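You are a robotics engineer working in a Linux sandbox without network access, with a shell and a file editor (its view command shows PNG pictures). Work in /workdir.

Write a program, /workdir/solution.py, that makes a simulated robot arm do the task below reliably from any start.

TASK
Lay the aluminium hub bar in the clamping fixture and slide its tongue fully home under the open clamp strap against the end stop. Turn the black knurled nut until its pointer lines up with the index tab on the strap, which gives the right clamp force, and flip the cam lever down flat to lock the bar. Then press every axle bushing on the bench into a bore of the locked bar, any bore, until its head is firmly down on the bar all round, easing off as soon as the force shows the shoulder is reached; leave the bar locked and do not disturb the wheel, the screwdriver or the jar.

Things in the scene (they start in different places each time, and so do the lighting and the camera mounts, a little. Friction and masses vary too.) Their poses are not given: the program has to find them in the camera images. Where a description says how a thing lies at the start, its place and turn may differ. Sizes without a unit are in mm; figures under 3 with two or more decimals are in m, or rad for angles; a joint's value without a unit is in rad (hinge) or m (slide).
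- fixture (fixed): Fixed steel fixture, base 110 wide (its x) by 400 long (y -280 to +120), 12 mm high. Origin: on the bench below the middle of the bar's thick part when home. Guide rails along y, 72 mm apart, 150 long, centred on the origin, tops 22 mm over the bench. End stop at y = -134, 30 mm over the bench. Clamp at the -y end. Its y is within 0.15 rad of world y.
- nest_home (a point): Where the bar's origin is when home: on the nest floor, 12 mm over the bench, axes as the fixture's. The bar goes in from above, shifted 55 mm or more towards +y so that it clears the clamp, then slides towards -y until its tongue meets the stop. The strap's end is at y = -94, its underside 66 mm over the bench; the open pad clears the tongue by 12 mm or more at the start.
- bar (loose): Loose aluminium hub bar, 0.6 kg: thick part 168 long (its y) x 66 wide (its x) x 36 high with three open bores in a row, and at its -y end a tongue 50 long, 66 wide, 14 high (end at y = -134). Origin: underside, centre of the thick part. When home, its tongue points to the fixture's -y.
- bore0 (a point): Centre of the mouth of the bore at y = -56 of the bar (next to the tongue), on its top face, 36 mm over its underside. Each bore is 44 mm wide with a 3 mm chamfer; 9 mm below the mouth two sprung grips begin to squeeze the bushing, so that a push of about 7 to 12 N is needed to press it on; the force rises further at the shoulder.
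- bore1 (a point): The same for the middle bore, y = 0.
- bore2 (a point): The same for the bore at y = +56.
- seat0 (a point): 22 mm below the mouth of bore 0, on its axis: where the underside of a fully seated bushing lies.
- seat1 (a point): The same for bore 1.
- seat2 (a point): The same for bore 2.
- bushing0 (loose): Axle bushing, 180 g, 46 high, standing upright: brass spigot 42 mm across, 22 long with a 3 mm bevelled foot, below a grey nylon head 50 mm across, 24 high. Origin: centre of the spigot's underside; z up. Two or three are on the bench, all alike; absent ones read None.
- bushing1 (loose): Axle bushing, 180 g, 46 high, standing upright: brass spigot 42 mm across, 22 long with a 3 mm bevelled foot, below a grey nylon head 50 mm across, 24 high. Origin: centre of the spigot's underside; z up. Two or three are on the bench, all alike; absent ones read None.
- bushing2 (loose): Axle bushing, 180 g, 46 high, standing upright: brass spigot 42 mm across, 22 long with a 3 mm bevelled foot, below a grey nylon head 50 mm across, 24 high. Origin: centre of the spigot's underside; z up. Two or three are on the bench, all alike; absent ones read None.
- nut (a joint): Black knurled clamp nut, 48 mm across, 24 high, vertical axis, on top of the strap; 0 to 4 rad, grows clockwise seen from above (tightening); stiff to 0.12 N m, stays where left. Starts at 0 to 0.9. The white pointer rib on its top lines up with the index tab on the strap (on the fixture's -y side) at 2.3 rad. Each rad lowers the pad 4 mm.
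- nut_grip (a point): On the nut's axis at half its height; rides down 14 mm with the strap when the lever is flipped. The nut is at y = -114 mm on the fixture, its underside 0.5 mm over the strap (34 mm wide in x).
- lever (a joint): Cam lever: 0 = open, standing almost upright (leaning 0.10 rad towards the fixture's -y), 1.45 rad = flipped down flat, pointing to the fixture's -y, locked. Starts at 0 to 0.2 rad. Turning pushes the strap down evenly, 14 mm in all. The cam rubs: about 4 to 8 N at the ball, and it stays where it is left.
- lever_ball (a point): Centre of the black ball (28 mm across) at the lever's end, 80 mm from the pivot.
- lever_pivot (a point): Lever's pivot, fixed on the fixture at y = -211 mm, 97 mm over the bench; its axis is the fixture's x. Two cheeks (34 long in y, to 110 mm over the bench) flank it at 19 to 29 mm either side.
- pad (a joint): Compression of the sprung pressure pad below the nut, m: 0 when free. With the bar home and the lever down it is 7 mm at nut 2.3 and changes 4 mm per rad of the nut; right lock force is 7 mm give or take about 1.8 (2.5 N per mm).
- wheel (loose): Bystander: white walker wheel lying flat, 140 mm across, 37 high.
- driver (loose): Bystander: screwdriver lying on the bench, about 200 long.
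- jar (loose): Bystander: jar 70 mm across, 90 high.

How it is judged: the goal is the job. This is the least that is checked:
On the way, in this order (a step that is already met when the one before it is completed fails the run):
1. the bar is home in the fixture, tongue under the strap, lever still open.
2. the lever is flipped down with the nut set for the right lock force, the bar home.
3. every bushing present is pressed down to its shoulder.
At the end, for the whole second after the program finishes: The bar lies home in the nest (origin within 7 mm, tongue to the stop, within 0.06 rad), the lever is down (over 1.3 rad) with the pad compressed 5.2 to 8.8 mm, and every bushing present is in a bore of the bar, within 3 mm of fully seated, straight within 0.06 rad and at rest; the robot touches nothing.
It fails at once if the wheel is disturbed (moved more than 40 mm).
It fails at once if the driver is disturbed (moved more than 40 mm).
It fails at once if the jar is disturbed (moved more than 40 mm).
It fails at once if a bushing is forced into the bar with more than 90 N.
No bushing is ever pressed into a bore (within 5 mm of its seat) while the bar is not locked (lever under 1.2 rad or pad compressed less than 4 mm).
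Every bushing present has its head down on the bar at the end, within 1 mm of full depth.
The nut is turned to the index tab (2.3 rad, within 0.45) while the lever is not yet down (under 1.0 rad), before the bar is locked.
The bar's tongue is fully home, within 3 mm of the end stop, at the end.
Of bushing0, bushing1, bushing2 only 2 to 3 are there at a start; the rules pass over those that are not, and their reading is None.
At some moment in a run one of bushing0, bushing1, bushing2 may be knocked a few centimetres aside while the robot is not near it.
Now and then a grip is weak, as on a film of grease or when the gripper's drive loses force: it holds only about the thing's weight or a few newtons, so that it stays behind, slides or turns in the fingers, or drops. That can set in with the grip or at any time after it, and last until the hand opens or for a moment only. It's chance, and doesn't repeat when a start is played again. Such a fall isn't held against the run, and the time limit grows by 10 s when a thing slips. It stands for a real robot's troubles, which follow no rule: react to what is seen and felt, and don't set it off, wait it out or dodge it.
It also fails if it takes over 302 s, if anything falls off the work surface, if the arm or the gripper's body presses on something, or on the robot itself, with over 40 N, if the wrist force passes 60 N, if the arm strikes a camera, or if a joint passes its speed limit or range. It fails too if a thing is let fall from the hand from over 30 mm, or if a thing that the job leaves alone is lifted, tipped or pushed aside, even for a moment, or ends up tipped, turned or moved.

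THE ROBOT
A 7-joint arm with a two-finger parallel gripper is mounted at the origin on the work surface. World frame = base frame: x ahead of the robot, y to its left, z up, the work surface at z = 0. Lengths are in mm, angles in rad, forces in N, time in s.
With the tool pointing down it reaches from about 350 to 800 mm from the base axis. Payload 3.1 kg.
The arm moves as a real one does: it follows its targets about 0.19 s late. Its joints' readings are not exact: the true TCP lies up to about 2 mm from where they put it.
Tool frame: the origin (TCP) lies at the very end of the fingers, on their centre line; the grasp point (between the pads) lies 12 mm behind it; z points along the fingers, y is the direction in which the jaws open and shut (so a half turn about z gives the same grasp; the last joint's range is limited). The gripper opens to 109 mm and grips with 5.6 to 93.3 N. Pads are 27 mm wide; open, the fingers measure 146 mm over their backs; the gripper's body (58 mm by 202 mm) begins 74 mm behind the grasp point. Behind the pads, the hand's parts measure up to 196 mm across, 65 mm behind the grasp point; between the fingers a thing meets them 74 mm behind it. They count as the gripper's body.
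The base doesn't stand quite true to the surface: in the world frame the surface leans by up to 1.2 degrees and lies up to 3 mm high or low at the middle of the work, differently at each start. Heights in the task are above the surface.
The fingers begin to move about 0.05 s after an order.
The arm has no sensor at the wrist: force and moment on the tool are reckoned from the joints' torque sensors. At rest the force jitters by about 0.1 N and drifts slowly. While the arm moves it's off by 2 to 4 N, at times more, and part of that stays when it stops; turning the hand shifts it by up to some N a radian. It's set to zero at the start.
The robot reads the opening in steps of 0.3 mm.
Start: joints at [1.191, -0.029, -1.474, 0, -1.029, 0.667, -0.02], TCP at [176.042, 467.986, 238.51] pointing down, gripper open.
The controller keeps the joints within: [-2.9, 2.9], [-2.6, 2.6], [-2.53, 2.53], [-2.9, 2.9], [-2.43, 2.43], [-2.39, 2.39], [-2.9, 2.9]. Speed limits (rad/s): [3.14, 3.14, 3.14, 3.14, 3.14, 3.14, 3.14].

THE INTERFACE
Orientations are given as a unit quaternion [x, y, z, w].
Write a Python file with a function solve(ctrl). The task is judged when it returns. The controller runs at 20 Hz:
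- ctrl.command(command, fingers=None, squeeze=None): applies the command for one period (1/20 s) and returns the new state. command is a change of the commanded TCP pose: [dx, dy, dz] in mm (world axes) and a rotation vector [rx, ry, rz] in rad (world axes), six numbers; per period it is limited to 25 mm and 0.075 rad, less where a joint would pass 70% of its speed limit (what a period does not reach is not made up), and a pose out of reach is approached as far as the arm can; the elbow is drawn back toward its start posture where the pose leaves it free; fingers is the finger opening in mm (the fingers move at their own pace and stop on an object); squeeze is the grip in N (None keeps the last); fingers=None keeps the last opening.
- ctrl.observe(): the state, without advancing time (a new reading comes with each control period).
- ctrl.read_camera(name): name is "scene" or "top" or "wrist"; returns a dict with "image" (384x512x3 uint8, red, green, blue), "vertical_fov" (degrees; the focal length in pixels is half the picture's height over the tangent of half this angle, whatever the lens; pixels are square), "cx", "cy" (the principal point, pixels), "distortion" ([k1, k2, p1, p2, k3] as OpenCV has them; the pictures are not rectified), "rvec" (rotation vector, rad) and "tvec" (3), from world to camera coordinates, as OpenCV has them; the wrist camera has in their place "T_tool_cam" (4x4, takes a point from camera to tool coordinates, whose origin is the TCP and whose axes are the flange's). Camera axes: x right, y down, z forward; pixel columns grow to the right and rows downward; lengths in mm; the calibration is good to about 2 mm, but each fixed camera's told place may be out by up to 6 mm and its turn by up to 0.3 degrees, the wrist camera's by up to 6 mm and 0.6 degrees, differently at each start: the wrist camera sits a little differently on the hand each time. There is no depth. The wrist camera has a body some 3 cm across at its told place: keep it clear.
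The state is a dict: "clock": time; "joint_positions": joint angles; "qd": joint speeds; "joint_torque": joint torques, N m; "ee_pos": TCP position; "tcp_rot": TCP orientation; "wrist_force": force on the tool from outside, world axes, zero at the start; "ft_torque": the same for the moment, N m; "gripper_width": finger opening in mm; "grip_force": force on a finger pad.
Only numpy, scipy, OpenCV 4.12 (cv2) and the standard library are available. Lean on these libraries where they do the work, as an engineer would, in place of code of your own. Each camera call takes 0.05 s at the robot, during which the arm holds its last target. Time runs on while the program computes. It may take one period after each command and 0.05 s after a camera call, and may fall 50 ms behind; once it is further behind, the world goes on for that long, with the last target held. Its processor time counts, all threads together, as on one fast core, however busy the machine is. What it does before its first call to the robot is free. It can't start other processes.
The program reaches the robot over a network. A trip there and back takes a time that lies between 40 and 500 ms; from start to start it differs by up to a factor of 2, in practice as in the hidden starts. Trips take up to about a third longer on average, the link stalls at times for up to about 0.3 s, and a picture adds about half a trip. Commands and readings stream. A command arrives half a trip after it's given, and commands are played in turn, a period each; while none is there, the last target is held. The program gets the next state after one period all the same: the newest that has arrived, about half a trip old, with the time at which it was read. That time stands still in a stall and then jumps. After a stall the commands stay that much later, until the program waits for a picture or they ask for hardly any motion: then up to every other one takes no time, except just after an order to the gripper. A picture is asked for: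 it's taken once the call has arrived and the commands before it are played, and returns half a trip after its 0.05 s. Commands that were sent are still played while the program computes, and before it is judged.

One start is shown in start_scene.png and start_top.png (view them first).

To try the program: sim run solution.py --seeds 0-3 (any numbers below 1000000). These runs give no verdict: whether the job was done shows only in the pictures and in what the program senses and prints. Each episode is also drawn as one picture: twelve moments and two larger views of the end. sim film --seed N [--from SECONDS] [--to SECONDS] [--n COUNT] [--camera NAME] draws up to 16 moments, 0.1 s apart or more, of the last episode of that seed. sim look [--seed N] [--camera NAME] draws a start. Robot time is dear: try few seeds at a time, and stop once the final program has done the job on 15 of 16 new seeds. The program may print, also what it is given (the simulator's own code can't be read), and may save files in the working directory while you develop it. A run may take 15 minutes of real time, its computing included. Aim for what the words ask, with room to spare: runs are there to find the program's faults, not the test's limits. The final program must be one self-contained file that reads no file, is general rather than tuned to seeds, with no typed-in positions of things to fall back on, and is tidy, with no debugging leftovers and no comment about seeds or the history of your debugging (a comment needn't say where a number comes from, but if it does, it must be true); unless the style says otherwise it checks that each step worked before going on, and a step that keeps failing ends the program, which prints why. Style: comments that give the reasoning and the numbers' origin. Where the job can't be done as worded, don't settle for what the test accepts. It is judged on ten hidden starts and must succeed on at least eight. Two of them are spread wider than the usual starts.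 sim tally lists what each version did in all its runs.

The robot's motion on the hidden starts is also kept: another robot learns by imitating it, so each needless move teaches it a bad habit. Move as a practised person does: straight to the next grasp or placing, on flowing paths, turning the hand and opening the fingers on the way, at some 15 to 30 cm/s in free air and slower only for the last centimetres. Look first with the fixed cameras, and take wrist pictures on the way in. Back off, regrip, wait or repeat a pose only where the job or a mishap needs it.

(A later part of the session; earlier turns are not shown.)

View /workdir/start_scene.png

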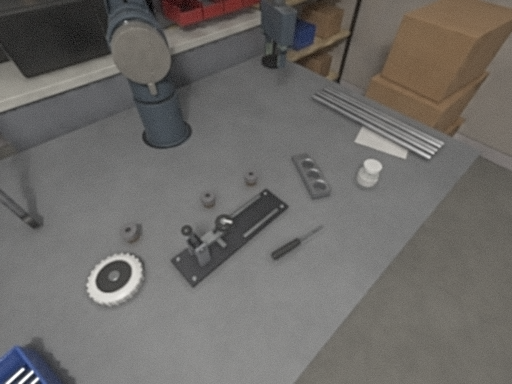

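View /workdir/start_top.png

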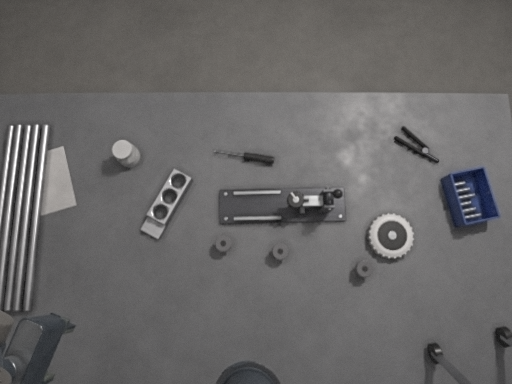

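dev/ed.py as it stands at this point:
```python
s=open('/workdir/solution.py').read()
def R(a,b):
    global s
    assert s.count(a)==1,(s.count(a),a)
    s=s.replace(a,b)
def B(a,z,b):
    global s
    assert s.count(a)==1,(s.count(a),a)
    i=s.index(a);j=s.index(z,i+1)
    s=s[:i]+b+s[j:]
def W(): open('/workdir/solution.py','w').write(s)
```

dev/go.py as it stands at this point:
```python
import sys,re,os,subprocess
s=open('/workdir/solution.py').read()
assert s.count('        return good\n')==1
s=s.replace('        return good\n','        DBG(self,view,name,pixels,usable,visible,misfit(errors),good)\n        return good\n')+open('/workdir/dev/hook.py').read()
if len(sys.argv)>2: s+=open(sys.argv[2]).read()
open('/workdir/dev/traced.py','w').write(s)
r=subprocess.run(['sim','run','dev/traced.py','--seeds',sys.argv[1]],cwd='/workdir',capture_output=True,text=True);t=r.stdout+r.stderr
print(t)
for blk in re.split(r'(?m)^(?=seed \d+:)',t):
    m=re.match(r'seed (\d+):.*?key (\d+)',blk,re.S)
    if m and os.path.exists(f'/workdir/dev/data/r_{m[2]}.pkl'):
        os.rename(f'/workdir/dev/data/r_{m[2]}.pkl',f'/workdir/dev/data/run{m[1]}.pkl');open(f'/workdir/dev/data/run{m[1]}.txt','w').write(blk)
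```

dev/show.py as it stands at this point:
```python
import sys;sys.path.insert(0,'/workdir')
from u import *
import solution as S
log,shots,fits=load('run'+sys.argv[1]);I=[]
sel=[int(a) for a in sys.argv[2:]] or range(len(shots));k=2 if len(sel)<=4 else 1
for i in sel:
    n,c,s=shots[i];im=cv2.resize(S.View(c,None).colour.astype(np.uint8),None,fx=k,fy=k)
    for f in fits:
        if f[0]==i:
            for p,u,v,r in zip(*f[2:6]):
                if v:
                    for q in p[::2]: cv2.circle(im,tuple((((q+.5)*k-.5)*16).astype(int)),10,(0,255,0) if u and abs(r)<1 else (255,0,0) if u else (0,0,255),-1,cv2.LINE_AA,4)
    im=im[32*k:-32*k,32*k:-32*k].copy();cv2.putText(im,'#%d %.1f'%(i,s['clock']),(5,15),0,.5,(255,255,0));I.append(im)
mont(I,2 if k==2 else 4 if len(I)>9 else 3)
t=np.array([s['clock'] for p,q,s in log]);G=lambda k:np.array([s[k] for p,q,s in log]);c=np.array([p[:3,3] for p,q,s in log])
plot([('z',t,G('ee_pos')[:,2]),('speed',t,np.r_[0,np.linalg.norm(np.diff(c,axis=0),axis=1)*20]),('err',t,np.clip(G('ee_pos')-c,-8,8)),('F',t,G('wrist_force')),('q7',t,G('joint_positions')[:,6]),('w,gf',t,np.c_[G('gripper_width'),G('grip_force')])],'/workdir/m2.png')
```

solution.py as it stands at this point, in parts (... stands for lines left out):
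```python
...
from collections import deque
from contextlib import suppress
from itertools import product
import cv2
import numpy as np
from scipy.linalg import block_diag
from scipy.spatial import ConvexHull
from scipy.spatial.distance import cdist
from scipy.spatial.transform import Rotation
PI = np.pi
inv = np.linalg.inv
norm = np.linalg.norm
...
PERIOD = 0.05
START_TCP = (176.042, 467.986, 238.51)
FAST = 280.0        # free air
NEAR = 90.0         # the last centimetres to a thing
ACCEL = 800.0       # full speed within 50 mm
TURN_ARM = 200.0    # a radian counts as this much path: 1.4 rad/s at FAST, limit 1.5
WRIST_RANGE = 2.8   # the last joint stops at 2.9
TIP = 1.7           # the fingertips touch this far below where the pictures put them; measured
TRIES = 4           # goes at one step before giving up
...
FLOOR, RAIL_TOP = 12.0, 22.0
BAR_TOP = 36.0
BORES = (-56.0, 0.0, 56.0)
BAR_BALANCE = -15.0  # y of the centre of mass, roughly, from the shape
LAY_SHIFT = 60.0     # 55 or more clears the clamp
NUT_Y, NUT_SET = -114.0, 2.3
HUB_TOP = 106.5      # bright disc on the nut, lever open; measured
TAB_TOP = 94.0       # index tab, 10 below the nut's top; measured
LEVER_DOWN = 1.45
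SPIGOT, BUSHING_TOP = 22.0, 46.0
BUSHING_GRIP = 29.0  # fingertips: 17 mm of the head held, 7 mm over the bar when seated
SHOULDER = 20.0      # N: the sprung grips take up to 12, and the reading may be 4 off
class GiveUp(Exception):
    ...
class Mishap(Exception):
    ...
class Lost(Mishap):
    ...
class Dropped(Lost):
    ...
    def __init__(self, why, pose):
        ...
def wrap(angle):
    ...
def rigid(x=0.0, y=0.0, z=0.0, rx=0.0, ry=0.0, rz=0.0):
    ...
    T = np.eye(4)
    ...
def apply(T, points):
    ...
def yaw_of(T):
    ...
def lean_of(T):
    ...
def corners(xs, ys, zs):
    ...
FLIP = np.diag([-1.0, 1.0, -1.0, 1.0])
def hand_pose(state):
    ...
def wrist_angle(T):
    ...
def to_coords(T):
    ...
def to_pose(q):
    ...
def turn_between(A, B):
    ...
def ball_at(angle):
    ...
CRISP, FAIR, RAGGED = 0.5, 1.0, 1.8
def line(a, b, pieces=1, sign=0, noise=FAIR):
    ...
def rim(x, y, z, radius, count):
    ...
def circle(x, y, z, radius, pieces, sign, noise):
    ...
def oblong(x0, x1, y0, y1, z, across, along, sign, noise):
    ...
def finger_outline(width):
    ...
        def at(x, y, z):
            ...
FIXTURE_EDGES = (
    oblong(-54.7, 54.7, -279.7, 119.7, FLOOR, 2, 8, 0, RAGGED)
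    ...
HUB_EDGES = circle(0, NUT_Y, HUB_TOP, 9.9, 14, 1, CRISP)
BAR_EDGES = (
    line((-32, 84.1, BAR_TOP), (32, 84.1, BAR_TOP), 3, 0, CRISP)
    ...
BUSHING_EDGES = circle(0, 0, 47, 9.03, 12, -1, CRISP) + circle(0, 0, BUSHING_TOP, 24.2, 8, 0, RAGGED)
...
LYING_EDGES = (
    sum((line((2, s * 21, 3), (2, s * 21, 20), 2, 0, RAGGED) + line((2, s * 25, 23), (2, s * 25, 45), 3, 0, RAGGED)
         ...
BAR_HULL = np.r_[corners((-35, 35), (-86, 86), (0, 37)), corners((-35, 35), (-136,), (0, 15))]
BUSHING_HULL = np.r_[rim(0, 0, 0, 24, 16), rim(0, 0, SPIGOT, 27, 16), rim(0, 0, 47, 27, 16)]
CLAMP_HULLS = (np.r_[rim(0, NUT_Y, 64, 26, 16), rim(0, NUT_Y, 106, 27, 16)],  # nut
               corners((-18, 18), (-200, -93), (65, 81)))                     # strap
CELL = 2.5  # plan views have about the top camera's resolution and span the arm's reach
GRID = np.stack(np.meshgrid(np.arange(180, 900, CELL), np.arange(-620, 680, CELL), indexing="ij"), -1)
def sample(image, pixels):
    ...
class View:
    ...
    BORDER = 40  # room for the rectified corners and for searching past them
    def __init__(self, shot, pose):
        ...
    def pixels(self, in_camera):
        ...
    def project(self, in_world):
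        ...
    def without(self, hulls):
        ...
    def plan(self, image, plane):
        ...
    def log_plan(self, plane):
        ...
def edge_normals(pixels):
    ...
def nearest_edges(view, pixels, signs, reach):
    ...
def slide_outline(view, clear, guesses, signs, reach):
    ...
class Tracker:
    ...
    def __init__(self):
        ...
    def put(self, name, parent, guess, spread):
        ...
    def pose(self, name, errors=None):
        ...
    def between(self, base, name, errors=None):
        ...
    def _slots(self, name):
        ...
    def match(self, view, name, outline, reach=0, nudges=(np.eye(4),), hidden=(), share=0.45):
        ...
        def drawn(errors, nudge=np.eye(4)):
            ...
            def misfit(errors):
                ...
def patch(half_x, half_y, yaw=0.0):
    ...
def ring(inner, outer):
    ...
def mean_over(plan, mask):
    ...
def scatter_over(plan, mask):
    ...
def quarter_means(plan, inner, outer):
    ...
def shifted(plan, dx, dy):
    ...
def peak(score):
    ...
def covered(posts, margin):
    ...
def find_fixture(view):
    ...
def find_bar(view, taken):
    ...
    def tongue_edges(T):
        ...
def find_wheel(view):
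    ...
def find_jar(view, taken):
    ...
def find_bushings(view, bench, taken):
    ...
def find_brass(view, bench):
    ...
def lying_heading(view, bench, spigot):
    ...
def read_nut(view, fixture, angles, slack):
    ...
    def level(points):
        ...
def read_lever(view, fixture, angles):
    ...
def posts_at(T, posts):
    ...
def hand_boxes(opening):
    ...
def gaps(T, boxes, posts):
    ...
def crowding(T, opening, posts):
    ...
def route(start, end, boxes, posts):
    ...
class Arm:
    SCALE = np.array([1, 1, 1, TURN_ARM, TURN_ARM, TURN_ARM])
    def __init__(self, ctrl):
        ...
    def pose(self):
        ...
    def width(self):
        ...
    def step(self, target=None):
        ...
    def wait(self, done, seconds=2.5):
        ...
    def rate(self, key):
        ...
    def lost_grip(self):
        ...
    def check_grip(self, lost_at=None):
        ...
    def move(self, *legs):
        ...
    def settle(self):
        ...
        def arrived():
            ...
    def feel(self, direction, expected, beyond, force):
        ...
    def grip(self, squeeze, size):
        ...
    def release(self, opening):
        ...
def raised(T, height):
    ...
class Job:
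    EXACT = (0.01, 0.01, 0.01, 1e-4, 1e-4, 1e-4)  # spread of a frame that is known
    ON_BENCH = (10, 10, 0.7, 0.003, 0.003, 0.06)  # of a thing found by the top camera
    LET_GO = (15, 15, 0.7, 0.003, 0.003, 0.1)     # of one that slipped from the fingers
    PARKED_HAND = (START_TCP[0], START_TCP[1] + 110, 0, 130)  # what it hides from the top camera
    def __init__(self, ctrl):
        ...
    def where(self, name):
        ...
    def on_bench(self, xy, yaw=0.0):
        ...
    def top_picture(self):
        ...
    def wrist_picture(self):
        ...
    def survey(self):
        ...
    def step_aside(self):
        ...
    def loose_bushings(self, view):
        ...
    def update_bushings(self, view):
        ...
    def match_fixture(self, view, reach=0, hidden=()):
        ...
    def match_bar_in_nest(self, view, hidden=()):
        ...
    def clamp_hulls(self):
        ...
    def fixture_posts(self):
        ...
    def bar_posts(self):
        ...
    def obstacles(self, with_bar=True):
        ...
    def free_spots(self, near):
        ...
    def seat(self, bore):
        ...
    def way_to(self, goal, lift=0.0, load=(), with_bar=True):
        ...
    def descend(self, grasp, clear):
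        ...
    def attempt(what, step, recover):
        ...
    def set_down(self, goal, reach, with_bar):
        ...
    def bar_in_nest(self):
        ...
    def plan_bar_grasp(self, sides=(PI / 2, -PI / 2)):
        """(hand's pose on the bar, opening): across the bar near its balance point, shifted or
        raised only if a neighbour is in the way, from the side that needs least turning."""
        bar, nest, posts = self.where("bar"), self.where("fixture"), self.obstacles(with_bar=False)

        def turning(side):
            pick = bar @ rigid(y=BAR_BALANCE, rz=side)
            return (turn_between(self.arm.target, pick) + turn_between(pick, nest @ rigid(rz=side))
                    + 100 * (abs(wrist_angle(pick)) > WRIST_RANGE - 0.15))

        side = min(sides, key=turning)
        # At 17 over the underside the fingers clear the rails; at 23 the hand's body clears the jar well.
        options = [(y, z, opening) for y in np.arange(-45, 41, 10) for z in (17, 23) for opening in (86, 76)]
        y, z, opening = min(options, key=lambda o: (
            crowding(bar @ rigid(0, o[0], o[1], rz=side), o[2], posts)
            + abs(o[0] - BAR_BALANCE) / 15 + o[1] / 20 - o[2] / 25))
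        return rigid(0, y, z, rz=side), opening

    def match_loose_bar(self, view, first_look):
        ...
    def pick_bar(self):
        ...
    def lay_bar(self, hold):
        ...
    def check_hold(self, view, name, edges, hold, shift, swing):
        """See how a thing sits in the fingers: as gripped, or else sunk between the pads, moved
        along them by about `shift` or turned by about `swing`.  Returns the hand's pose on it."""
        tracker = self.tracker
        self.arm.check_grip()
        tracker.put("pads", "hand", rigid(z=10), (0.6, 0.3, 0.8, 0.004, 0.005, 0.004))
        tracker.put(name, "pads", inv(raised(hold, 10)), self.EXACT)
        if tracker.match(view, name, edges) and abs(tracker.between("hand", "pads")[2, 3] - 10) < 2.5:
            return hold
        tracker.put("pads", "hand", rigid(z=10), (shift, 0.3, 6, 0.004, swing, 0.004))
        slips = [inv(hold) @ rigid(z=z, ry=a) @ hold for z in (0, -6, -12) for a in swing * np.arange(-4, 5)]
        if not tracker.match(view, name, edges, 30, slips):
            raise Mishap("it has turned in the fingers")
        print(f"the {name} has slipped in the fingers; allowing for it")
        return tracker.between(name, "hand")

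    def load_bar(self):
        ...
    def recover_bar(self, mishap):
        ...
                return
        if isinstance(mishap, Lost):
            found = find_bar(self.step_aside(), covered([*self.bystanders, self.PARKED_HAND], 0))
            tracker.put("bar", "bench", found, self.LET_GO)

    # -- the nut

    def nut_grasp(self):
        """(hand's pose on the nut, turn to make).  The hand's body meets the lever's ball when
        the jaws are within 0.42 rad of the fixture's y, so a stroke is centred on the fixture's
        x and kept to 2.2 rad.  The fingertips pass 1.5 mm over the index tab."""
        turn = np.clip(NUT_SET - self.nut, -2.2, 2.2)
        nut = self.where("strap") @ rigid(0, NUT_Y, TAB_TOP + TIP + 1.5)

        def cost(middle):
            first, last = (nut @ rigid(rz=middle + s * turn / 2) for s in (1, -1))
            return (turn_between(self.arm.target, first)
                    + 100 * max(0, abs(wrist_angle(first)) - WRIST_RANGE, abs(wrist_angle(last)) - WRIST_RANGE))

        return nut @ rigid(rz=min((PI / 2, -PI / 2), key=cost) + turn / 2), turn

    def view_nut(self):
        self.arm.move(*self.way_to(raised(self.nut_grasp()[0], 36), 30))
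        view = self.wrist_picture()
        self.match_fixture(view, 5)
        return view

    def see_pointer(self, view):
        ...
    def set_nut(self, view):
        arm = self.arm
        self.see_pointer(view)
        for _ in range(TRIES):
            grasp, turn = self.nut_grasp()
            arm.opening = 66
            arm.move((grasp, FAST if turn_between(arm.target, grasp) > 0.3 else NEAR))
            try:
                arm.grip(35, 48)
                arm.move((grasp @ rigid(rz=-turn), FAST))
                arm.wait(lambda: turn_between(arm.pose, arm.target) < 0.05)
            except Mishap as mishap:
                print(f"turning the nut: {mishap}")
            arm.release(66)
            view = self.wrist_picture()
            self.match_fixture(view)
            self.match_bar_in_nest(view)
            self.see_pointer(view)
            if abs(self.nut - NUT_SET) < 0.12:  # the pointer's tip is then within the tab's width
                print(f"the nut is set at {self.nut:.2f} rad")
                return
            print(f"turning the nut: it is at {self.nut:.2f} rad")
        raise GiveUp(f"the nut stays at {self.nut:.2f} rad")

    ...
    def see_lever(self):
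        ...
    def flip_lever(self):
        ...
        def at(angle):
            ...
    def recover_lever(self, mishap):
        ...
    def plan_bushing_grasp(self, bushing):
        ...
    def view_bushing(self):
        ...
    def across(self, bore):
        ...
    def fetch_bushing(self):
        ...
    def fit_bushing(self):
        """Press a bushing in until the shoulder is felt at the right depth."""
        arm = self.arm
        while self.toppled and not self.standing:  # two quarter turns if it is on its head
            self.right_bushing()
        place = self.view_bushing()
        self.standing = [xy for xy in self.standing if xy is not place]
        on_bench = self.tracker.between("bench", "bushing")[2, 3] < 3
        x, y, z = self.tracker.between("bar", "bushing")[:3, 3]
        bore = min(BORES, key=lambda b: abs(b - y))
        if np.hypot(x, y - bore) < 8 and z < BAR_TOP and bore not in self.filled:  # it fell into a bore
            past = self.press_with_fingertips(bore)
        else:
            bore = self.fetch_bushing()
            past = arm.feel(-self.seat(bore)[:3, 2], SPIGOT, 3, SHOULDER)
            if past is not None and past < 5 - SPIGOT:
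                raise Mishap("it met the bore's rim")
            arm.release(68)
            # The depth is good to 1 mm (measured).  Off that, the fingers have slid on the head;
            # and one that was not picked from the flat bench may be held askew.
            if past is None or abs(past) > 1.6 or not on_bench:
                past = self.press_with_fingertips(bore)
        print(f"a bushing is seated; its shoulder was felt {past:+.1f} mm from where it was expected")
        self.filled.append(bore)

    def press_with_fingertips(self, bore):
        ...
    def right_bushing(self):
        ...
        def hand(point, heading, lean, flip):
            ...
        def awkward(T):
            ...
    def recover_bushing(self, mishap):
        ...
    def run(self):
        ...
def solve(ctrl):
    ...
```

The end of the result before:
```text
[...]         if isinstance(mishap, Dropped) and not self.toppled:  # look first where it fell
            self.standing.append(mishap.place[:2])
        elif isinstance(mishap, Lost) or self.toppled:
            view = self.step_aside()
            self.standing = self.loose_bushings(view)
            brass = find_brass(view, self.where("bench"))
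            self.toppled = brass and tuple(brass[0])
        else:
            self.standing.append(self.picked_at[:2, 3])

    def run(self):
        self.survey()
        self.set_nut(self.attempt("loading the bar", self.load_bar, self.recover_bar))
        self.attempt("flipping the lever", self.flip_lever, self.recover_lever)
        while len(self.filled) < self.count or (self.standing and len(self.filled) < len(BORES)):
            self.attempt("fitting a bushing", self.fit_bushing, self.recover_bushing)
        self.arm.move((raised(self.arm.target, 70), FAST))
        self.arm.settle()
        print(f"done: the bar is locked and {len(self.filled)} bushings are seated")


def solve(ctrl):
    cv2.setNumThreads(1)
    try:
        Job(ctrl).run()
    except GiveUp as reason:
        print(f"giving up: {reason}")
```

```bash
cd /workdir/dev; python3 - <<'E'
from ed import *
R('def on_bench(self, xy, yaw=0.0):','def on_bench(self, xy):')
R('[*xy, 0])[:2], rz=yaw)','[*xy, 0])[:2])')
R('(raised(grasp, 20), FAST)','(raised(grasp, 28), FAST)')
R('# pictures read up to 0.06 low (measured)','# at the stop, pictures read 1.39 and up (measured)')
R('(0, PI)), key=lambda o: awkward(hand(grip, *o)))','(0, PI)),\n                                  key=lambda o: awkward(hand(grip, *o)))')
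R('''so capping the target's lead caps the force at 38 N whatever the delay.''','''so capping the target's lead keeps the force to about 38 N whatever the delay.''')
R('''    def grip(self, squeeze, size):
''','''    def grip(self, squeeze, size):
        """Close the fingers as the hand arrives, and check that they hold a thing of this size."""
''')
R('''    def recover_bushing(self, mishap):
''','''    def recover_bushing(self, mishap):
        """Empty the hand and work out where to look for the bushing next."""
''')
R('''    cv2.setNumThreads(1)
''','''    cv2.setNumThreads(1)  # every thread's processor time is charged
''')
W()
E
cd ..; python3 -m pyflakes solution.py; sim run solution.py --seeds 100-103
```

```text
seed 100: ran (49.4 s, 1.2 s of it while the program computed)
  peaks (forces smoothed over 0.04 s; joint_speed as a share of its limit): {'wrist_N': 22.37, 'joint_speed': 0.46}
  printed:
    the bar is home; its stop was felt -1.4 mm from where it was expected
    the nut is set at 2.29 rad
    the lever is down
    a bushing is seated; its shoulder was felt -0.3 mm from where it was expected
    a bushing is seated; its shoulder was felt -0.4 mm from where it was expected
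    done: the bar is locked and 2 bushings are seated
seed 101: ran (52.28 s, 1.21 s of it while the program computed)
  peaks (forces smoothed over 0.04 s; joint_speed as a share of its limit): {'wrist_N': 27.71, 'joint_speed': 0.45}
  printed:
    the bar is home; its stop was felt -0.9 mm from where it was expected
    the nut is set at 2.33 rad
    the lever is down
    a bushing may not be fully down; pressing on its head
    a bushing is seated; its shoulder was felt -0.1 mm from where it was expected
    a bushing is seated; its shoulder was felt -1.5 mm from where it was expected
    done: the bar is locked and 2 bushings are seated
seed 102: ran (53.54 s, 1.34 s of it while the program computed)
  peaks (forces smoothed over 0.04 s; joint_speed as a share of its limit): {'wrist_N': 25.25, 'joint_speed': 0.46}
  printed:
    the bar is home; its stop was felt -0.6 mm from where it was expected
    the nut is set at 2.30 rad
    the lever is down
    a bushing is seated; its shoulder was felt -0.9 mm from where it was expected
    fitting a bushing: it slipped out of the fingers
    a bushing is seated; its shoulder was felt -1.0 mm from where it was expected
    done: the bar is locked and 2 bushings are seated
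seed 103: ran (60.58 s, 1.17 s of it while the program computed)
  peaks (forces smoothed over 0.04 s; joint_speed as a share of its limit): {'wrist_N': 36.03, 'joint_speed': 0.47}
  printed:
    the bar is home; its stop was felt -0.7 mm from where it was expected
    the nut is set at 2.30 rad
    the lever is down
    a bushing may not be fully down; pressing on its head
    a bushing is seated; its shoulder was felt +1.0 mm from where it was expected
    a bushing may not be fully down; pressing on its head
    a bushing is seated; its shoulder was felt +0.9 mm from where it was expected
    done: the bar is locked and 2 bushings are seated
seed 100 drawn, picture: /workdir/pics/film_72_100.png
seed 101 drawn, picture: /workdir/pics/film_72_101.png
seed 102 drawn, picture: /workdir/pics/film_72_102.png
seed 103 drawn, picture: /workdir/pics/film_72_103.png
4 run
```

```bash
cd /workdir; python3 dev/go.py 101,103 | grep -v "strap\|read_"; cd dev; python3 show.py 103
```

View /workdir/m2.png

```text
seed 101: ran (52.37 s, 1.06 s of it while the program computed)
  peaks (forces smoothed over 0.04 s; joint_speed as a share of its limit): {'wrist_N': 27.1, 'joint_speed': 0.45}
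  printed:
      0.4 #1 match hand ok 20/20/20 [0. 0. 0.] [0. 0. 0.]
      3.0 #2 match bar ok 56/66/67 [-2.2   2.64 -0.3 ] [ 0.53 -0.27 14.91]
      4.9 grip (65.7, 60.0)
      7.3 #3 match bar ok 26/30/31 [-0. -0.  0.] [ 0. -0.  0.]
      7.3 check_hold [-0.03  0.13  0.29 -0.17 -1.43  1.96]
      7.5 #3 match fixture ok 24/24/24 [-1.18 -0.73  0.05] [ 0.1   0.13 -9.04]
      10.4 feel (1.16, 'dur 2.0', 'dF', array([-3.23, -0.52, 12.06]))
      12.5 feel (-0.93, 'dur 1.2', 'dF', array([-1.11, 10.99, -4.14]))
      14.8 #4 match fixture ok 19/19/19 [-0.91 -0.45 -0.09] [ 0.78 -0.3  -6.69]
      14.9 #4 match bar ok 41/55/55 [-0.98  0.11  0.01] [ 0.08 -0.01 -2.23]
      14.9 #4 match bar ok 42/55/55 [-1.03  0.18  0.  ] [ 0.04 -0.01 -2.43]
    the bar is home; its stop was felt -0.9 mm from where it was expected
      16.1 grip (47.1, 35.0)
      18.7 #5 match fixture ok 19/19/19 [-0.89  0.22 -0.04] [ 1.06 -0.4  -5.43]
      18.7 #5 match bar ok 38/49/49 [-1.01  0.23  0.01] [ 0.   -0.02 -2.93]
    the nut is set at 2.34 rad
      20.8 #6 match fixture ok 19/22/22 [-0.94  0.23 -0.01] [ 1.02 -0.09 -4.65]
      21.6 grip (26.9, 25.0)
      24.3 feel (0.61, 'dur 1.6', 'dF', array([-3.16,  0.74,  8.43]))
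    the lever is down
      27.3 #7 match bushing ok 20/20/20 [ 0.45 -0.55  0.05] [-0.01  0.01 -0.  ]
      29.1 grip (49.2, 50.0)
      32.3 #8 match bushing ok 13/14/14 [ 0.  0. -0.] [-0.  0.  0.]
      32.3 check_hold [ 0.79  0.12 -0.71 -0.27  0.58  0.  ]
      32.3 #8 match fixture ok 12/12/12 [-0.87  0.19 -0.05] [ 1.25 -0.27 -4.9 ]
      32.4 #8 match bar ok 29/32/32 [-1.13  0.26  0.02] [-0.03 -0.02 -2.75]
      34.8 feel (-2.25, 'dur 2.1', 'dF', array([-7.4 , -0.1 , 26.06]))
    a bushing may not be fully down; pressing on its head
      40.0 feel (-0.12, 'dur 3.0', 'dF', array([-6.48, -1.85, 26.24]))
    a bushing is seated; its shoulder was felt -0.1 mm from where it was expected
      42.6 #9 match bushing ok 17/19/20 [-1.   -0.85 -0.11] [ 0.04 -0.    0.01]
      44.2 grip (49.2, 50.0)
      46.6 #10 match bushing ok 13/14/14 [ 0.  0. -0.] [-0.  0.  0.]
      46.6 check_hold [ 0.25  0.07 -0.35 -0.16  0.25  0.  ]
      46.6 #10 match fixture ok 22/22/22 [-0.76  0.24 -0.01] [ 1.19 -0.2  -5.28]
      46.6 #10 match bar ok 20/24/24 [-1.14  0.23  0.01] [-0.03 -0.02 -2.63]
      49.1 feel (-1.58, 'dur 2.1', 'dF', array([-5.84, -0.96, 25.21]))
    a bushing is seated; its shoulder was felt -1.6 mm from where it was expected
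    done: the bar is locked and 2 bushings are seated
      mount [ 0.5  -0.54  1.25  0.57 -2.61  6.09] lean [ -2.86  -9.82 -16.21]
    key 17920
seed 103: ran (50.42 s, 1.02 s of it while the program computed)
  peaks (forces smoothed over 0.04 s; joint_speed as a share of its limit): {'wrist_N': 25.73, 'joint_speed': 0.47}
  printed:
      0.4 #1 match hand ok 20/20/20 [0. 0. 0.] [0. 0. 0.]
      3.4 #2 match bar ok 57/62/64 [ 8.79  2.08 -0.18] [ -0.1    0.09 -13.07]
      5.2 grip (65.7, 60.0)
      8.3 #3 match bar ok 21/29/31 [-0.  0. -0.] [ 0. -0. -0.]
      8.3 check_hold [ 0.03  0.19 -0.33 -0.04 -0.06  0.22]
      8.4 #3 match fixture ok 23/23/23 [-3.94 -9.62 -0.12] [-0.1   0.35 11.08]
      11.4 feel (1.25, 'dur 1.9', 'dF', array([-4.48,  0.15, 15.17]))
      13.5 feel (-0.38, 'dur 1.3', 'dF', array([ 0.23, 10.29, -2.58]))
      16.7 #4 match fixture ok 33/34/37 [-2.77 -9.27 -0.2 ] [ 0.45 -0.44 13.57]
      16.7 #4 match bar ok 17/19/19 [-0.82  0.29  0.  ] [-0.02 -0.01 -6.76]
      16.7 #4 match bar ok 14/19/19 [-0.86  0.05  0.01] [-0.06 -0.02 -6.24]
    the bar is home; its stop was felt -0.4 mm from where it was expected
      17.9 grip (47.1, 35.0)
      20.7 #5 match fixture ok 21/25/27 [-2.76 -8.91 -0.19] [ 0.85 -0.27 14.12]
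      20.7 #5 match bar BAD 6/11/11 [-0.9   0.09  0.01] [-0.08 -0.02 -6.03]
    the nut is set at 2.29 rad
      22.9 #6 match fixture ok 17/19/19 [-2.65 -8.83 -0.16] [ 1.05 -0.13 15.06]
      23.5 grip (26.9, 25.0)
      26.1 feel (0.37, 'dur 1.5', 'dF', array([-4.01,  4.62,  7.9 ]))
    the lever is down
      29.8 #7 match bushing ok 15/19/20 [-0.86  0.54 -0.19] [ 0.03 -0.02  0.  ]
      32.0 grip (49.2, 50.0)
      34.2 #8 match bushing ok 14/14/14 [ 0. -0. -0.] [-0.  0.  0.]
      34.2 check_hold [ 0.49 -0.   -0.73 -0.04  0.03  0.  ]
      34.2 #8 match fixture ok 14/15/15 [-2.8  -8.81 -0.  ] [ 0.98  0.11 15.64]
      34.2 #8 match bar ok 14/32/32 [-1.05  0.16  0.02] [-0.1  -0.   -5.18]
      37.0 feel (-0.28, 'dur 2.4', 'dF', array([-6.45,  0.18, 19.17]))
    a bushing is seated; its shoulder was felt -0.3 mm from where it was expected
      40.2 #9 match bushing ok 15/20/20 [ 0.41  0.22 -0.15] [-0.04 -0.05  0.  ]
      41.9 grip (49.2, 50.0)
      44.4 #10 match bushing ok 14/14/14 [ 0.  0. -0.] [-0.  0.  0.]
      44.4 check_hold [ 0.36  0.07 -0.48 -0.07  0.25  0.  ]
      44.4 #10 match fixture ok 10/11/11 [-2.75 -8.83  0.09] [ 1.11  0.33 15.36]
      44.4 #10 match bar ok 19/26/26 [-1.14  0.13  0.02] [-0.13 -0.   -4.87]
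      47.0 feel (-0.82, 'dur 2.3', 'dF', array([-5.11, -0.13, 20.57]))
    a bushing is seated; its shoulder was felt -0.8 mm from where it was expected
    done: the bar is locked and 2 bushings are seated
      mount [-2.81  0.55 -0.96  3.31  1.86 -2.37] lean [-2.96  1.35 -6.71]
    key 9050
seed 101 drawn, picture: /workdir/pics/film_74_101.png
seed 103 drawn, picture: /workdir/pics/film_74_103.png
2 run
```

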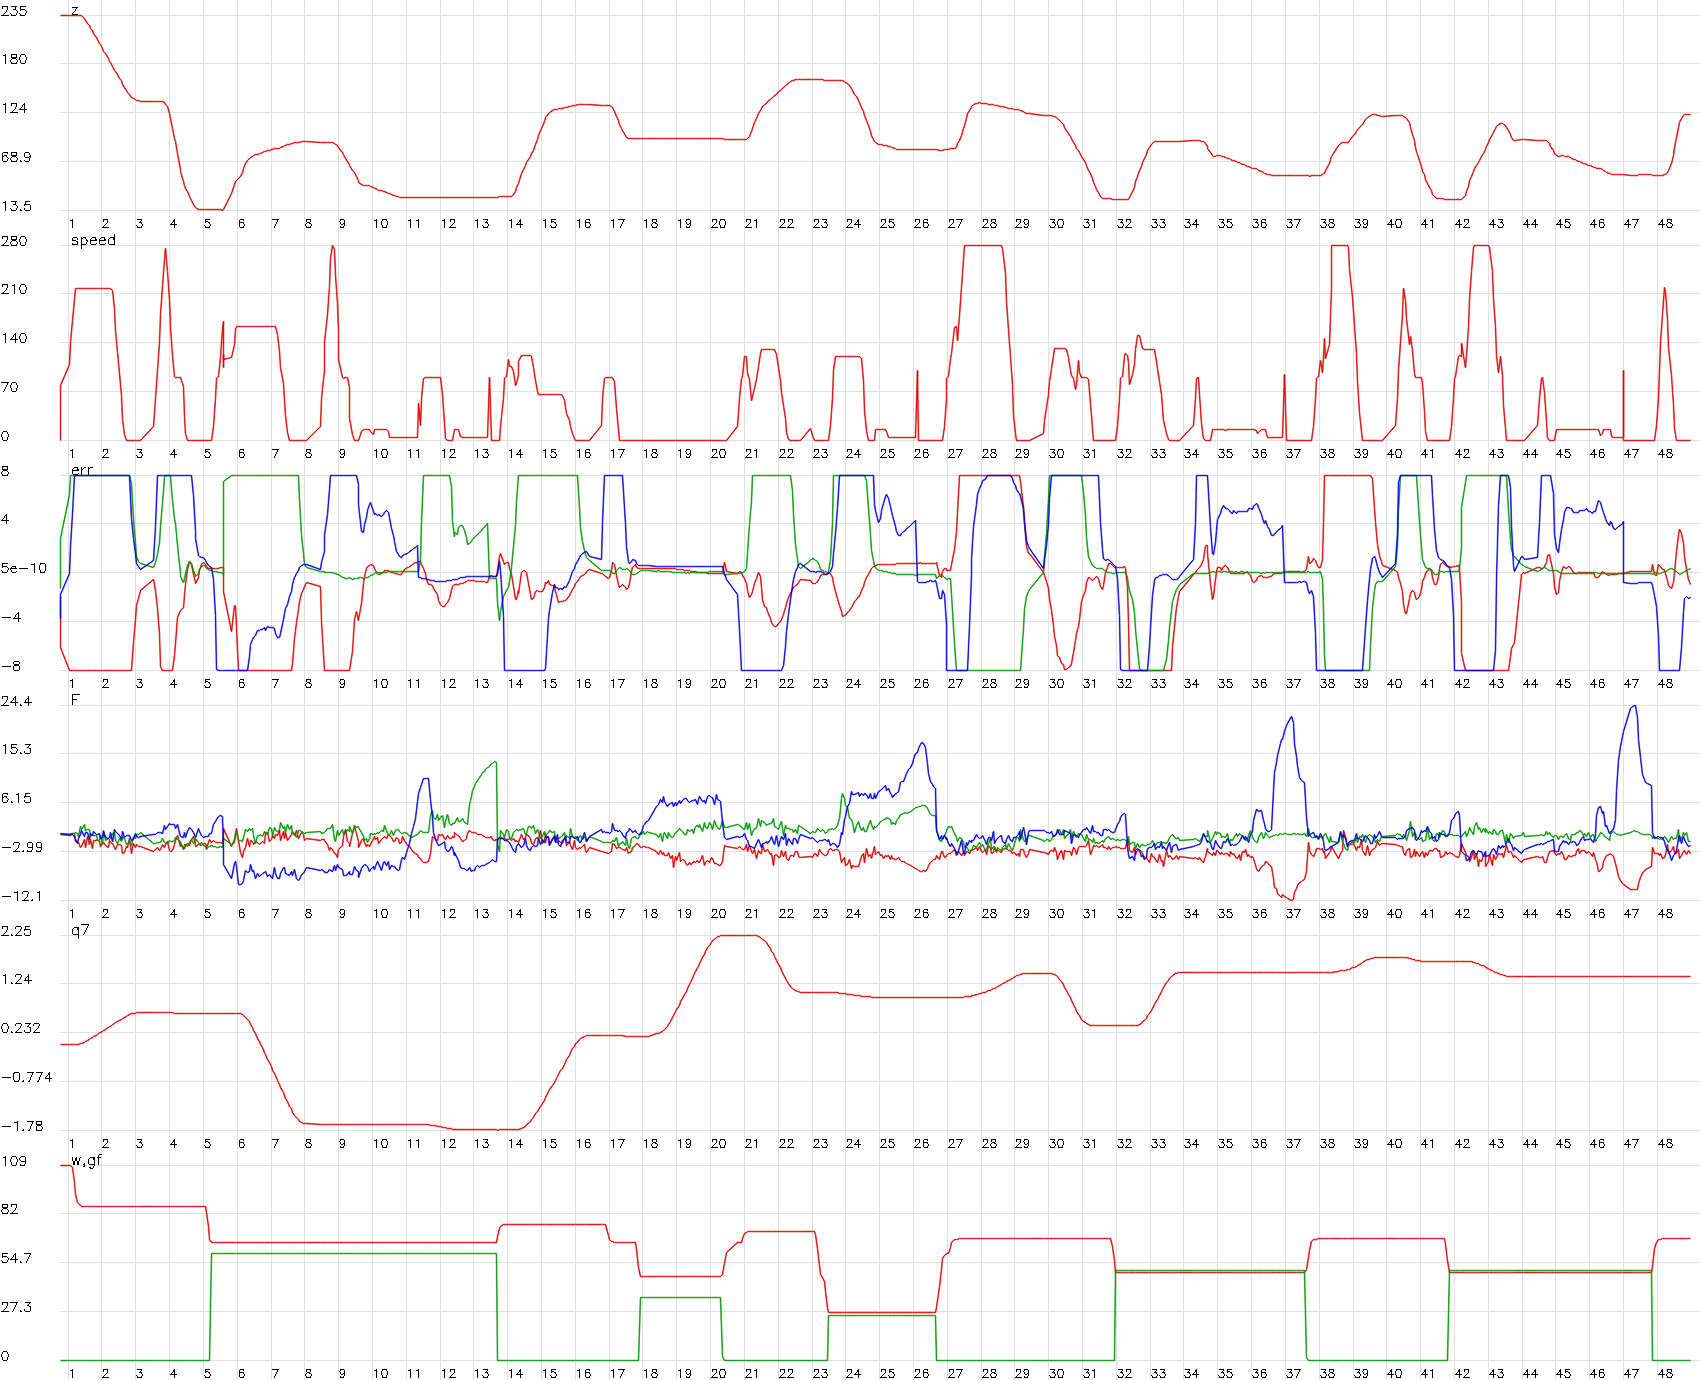

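```bash
cd /workdir/dev; python3 - <<'E'
from ed import *
R('''        if tracker.match(view, name, edges) and abs(tracker.between("hand", "pads")[2, 3] - 10) < 2.5:
            return hold
''','''        matched = tracker.match(view, name, edges)
        sunk = 10 - tracker.between("hand", "pads")[2, 3]
        if matched and abs(sunk) < 2.5:
            return raised(hold, sunk)
''')
R('''            # The depth is good to 1 mm (measured).  Off that, the fingers have slid on the head;
            # and one that was not picked from the flat bench may be held askew.
            if past is None or abs(past) > 1.6 or not on_bench:''','''            # A sound press ends up to 2 mm early (measured).  Otherwise the fingers have slid on the
            # head or it is cocked, as one that was not picked from the flat bench may well be.
            if past is None or not -2.6 < past < 1.8 or not on_bench:''')
R('def nut_grasp(self):','def nut_grasp(self, coming_from):')
R('return (turn_between(self.arm.target, first)','return (turn_between(coming_from, first)')
R('self.nut_grasp()[0]','self.nut_grasp(self.arm.target)[0]')
R('grasp, turn = self.nut_grasp()','grasp, turn = self.nut_grasp(arm.target)')
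B('            pick = bar @ rigid(y=BAR_BALANCE','        side = min(sides','''            pick, home = bar @ rigid(y=BAR_BALANCE, rz=side), nest @ rigid(rz=side)
            return (turn_between(self.arm.target, pick) + turn_between(pick, home)
                    + turn_between(home, self.nut_grasp(home)[0])
                    + 100 * (abs(wrist_angle(pick)) > WRIST_RANGE - 0.15))

''')
W()
E
cd ..; python3 -m pyflakes solution.py; sim run solution.py --seeds 200-203 | tee dev/final.txt | sed 's/ from where it was expected//'
```

```text
seed 200: ran (59.44 s, 1.15 s of it while the program computed)
  peaks (forces smoothed over 0.04 s; joint_speed as a share of its limit): {'wrist_N': 23.14, 'joint_speed': 0.47}
  printed:
    the bar is home; its stop was felt -0.7 mm
    the nut is set at 2.30 rad
    the lever is down
    a bushing is seated; its shoulder was felt -0.1 mm
    a bushing is seated; its shoulder was felt -0.3 mm
    a bushing is seated; its shoulder was felt -0.1 mm
    done: the bar is locked and 3 bushings are seated
seed 201: ran (57.63 s, 1.15 s of it while the program computed)
  peaks (forces smoothed over 0.04 s; joint_speed as a share of its limit): {'wrist_N': 24.69, 'joint_speed': 0.46}
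  printed:
    the bar is home; its stop was felt -0.6 mm
    the nut is set at 2.30 rad
    the lever is down
    fitting a bushing: it slipped out of the fingers
    a bushing is seated; its shoulder was felt -0.5 mm
    a bushing is seated; its shoulder was felt -0.7 mm
    done: the bar is locked and 2 bushings are seated
seed 202: ran (66.88 s, 1.18 s of it while the program computed)
  peaks (forces smoothed over 0.04 s; joint_speed as a share of its limit): {'wrist_N': 25.12, 'joint_speed': 0.44}
  printed:
    the bar is home; its stop was felt -0.5 mm
    the nut is set at 2.30 rad
    the lever is down
    a bushing is seated; its shoulder was felt -0.7 mm
    a bushing may not be fully down; pressing on its head
    a bushing is seated; its shoulder was felt -0.2 mm
    a bushing is seated; its shoulder was felt +0.2 mm
    done: the bar is locked and 3 bushings are seated
seed 203: ran (50.42 s, 1.17 s of it while the program computed)
  peaks (forces smoothed over 0.04 s; joint_speed as a share of its limit): {'wrist_N': 21.4, 'joint_speed': 0.45}
  printed:
    the bar is home; its stop was felt -1.2 mm
    the nut is set at 2.31 rad
    the lever is down
    a bushing is seated; its shoulder was felt +1.4 mm
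    a bushing is seated; its shoulder was felt -0.5 mm
    done: the bar is locked and 2 bushings are seated
seed 200 drawn, picture: /workdir/pics/film_78_200.png
seed 201 drawn, picture: /workdir/pics/film_78_201.png
seed 202 drawn, picture: /workdir/pics/film_78_202.png
seed 203 drawn, picture: /workdir/pics/film_78_203.png
4 run
```

```bash
cd /workdir && sim run solution.py --seeds 204-207 2>&1 | tee -a dev/final.txt
```

```text
seed 204: ran (63.58 s, 1.27 s of it while the program computed)
  peaks (forces smoothed over 0.04 s; joint_speed as a share of its limit): {'wrist_N': 22.45, 'joint_speed': 0.45}
  printed:
    the bar is home; its stop was felt -0.5 mm from where it was expected
    the nut is set at 2.28 rad
    the lever is down
    a bushing is seated; its shoulder was felt -0.1 mm from where it was expected
    a bushing is seated; its shoulder was felt +0.3 mm from where it was expected
    fitting a bushing: it slipped out of the fingers
    a bushing is seated; its shoulder was felt +0.6 mm from where it was expected
    done: the bar is locked and 3 bushings are seated
seed 205: ran (50.89 s, 1.13 s of it while the program computed)
  peaks (forces smoothed over 0.04 s; joint_speed as a share of its limit): {'wrist_N': 25.7, 'joint_speed': 0.45}
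  printed:
    the bar is home; its stop was felt -0.5 mm from where it was expected
    the nut is set at 2.29 rad
    the lever is down
    a bushing is seated; its shoulder was felt -0.7 mm from where it was expected
    a bushing is seated; its shoulder was felt +0.1 mm from where it was expected
    done: the bar is locked and 2 bushings are seated
seed 206: ran (61.15 s, 1.57 s of it while the program computed)
  peaks (forces smoothed over 0.04 s; joint_speed as a share of its limit): {'wrist_N': 27.5, 'joint_speed': 0.46}
  printed:
    loading the bar: the fingers slid along it
    the bar is home; its stop was felt -1.8 mm from where it was expected
    the nut is set at 2.30 rad
    the lever is down
    a bushing may not be fully down; pressing on its head
    a bushing is seated; its shoulder was felt -0.5 mm from where it was expected
    a bushing is seated; its shoulder was felt -0.5 mm from where it was expected
    done: the bar is locked and 2 bushings are seated
seed 207: ran (66.13 s, 1.23 s of it while the program computed)
  peaks (forces smoothed over 0.04 s; joint_speed as a share of its limit): {'wrist_N': 25.48, 'joint_speed': 0.47}
  printed:
    the bar is home; its stop was felt -1.1 mm from where it was expected
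    the nut is set at 2.26 rad
    the lever is down
    a bushing is seated; its shoulder was felt -0.3 mm from where it was expected
    a bushing may not be fully down; pressing on its head
    a bushing is seated; its shoulder was felt -0.2 mm from where it was expected
    a bushing is seated; its shoulder was felt +1.3 mm from where it was expected
    done: the bar is locked and 3 bushings are seated
seed 204 drawn, picture: /workdir/pics/film_82_204.png
seed 205 drawn, picture: /workdir/pics/film_82_205.png
seed 206 drawn, picture: /workdir/pics/film_82_206.png
seed 207 drawn, picture: /workdir/pics/film_82_207.png
4 run
```

View /workdir/pics/film_82_207.png

```bash
cd /workdir && grep -n "may not be fully" solution.py && sed -n '/def press_in\|def seat/,+5p' solution.py | head; grep -n "def " solution.py | tail -40
```

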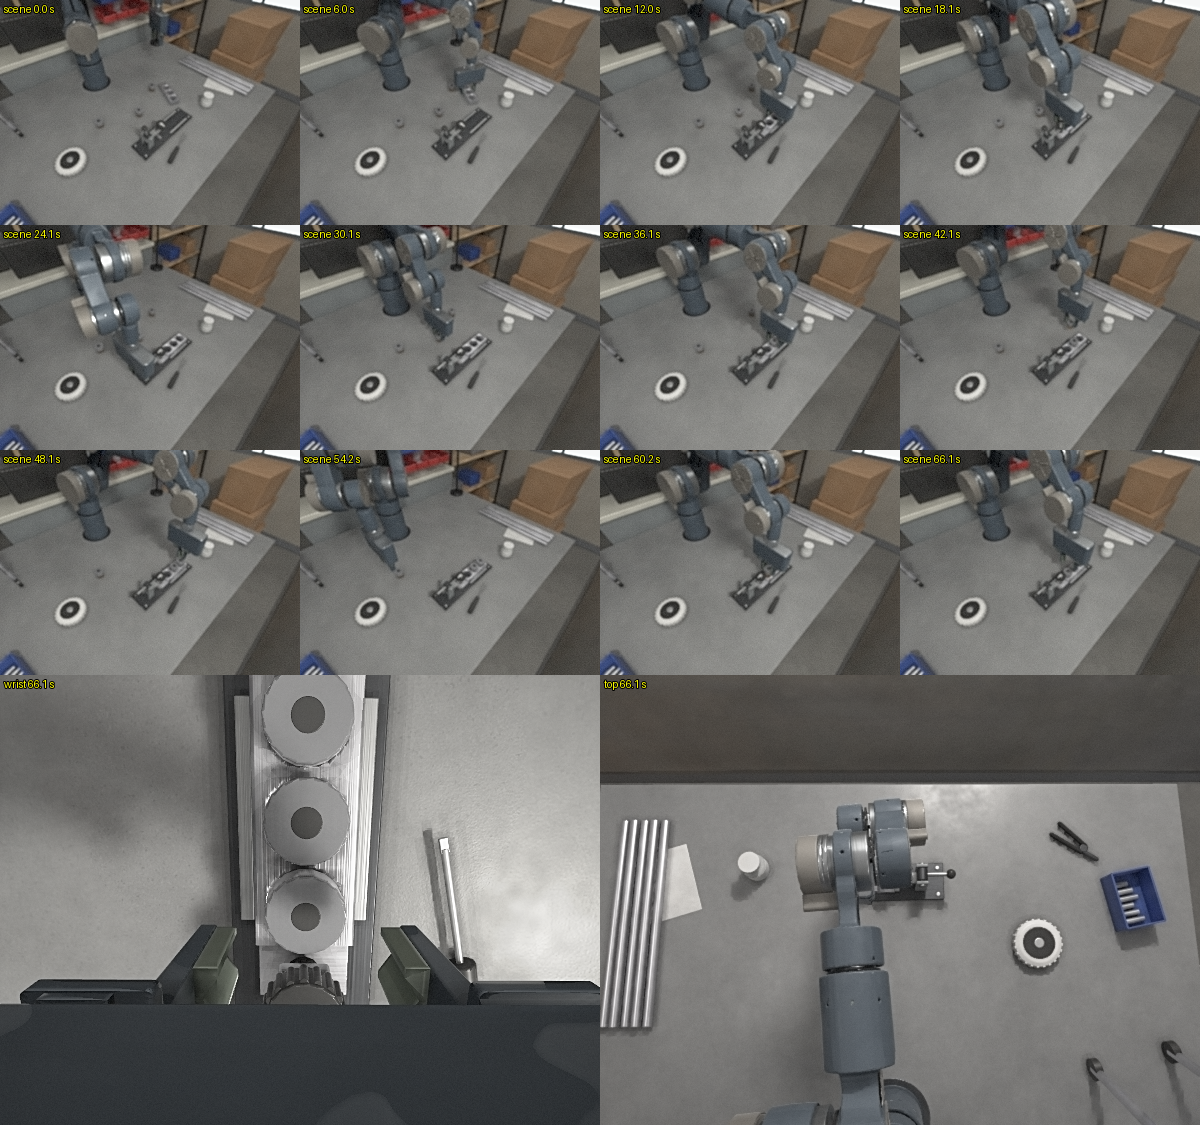

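```text
1280:        print("a bushing may not be fully down; pressing on its head")
    def seat(self, bore):
        return self.where("bar") @ rigid(y=bore, z=BAR_TOP - SPIGOT)

    def way_to(self, goal, lift=0.0, load=(), with_bar=True):
        """Legs of a free move to goal that first draws back by `lift`."""
        boxes = hand_boxes(max(self.arm.opening, self.arm.width)) + list(load)
873:    def clamp_hulls(self):
878:    def fixture_posts(self):
885:    def bar_posts(self):
889:    def obstacles(self, with_bar=True):
897:    def free_spots(self, near):
903:    def seat(self, bore):
906:    def way_to(self, goal, lift=0.0, load=(), with_bar=True):
914:    def descend(self, grasp, clear):
919:    def attempt(what, step, recover):
929:    def set_down(self, goal, reach, with_bar):
940:    def bar_in_nest(self):
944:    def plan_bar_grasp(self, sides=(PI / 2, -PI / 2)):
949:        def turning(side):
963:    def match_loose_bar(self, view, first_look):
977:    def pick_bar(self):
995:    def lay_bar(self, hold):
1021:    def check_hold(self, view, name, edges, hold, shift, swing):
1039:    def load_bar(self):
1065:    def recover_bar(self, mishap):
1087:    def nut_grasp(self, coming_from):
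1094:        def cost(middle):
1101:    def view_nut(self):
1107:    def see_pointer(self, view):
1114:    def set_nut(self, view):
1140:    def see_lever(self):
1149:    def flip_lever(self):
1155:        def at(angle):
1177:    def recover_lever(self, mishap):
1185:    def plan_bushing_grasp(self, bushing):
1201:    def view_bushing(self):
1227:    def across(self, bore):
1232:    def fetch_bushing(self):
1253:    def fit_bushing(self):
1278:    def press_with_fingertips(self, bore):
1293:    def right_bushing(self):
1313:        def hand(point, heading, lean, flip):
1316:        def awkward(T):
1342:    def recover_bushing(self, mishap):
1359:    def run(self):
1370:def solve(ctrl):
```

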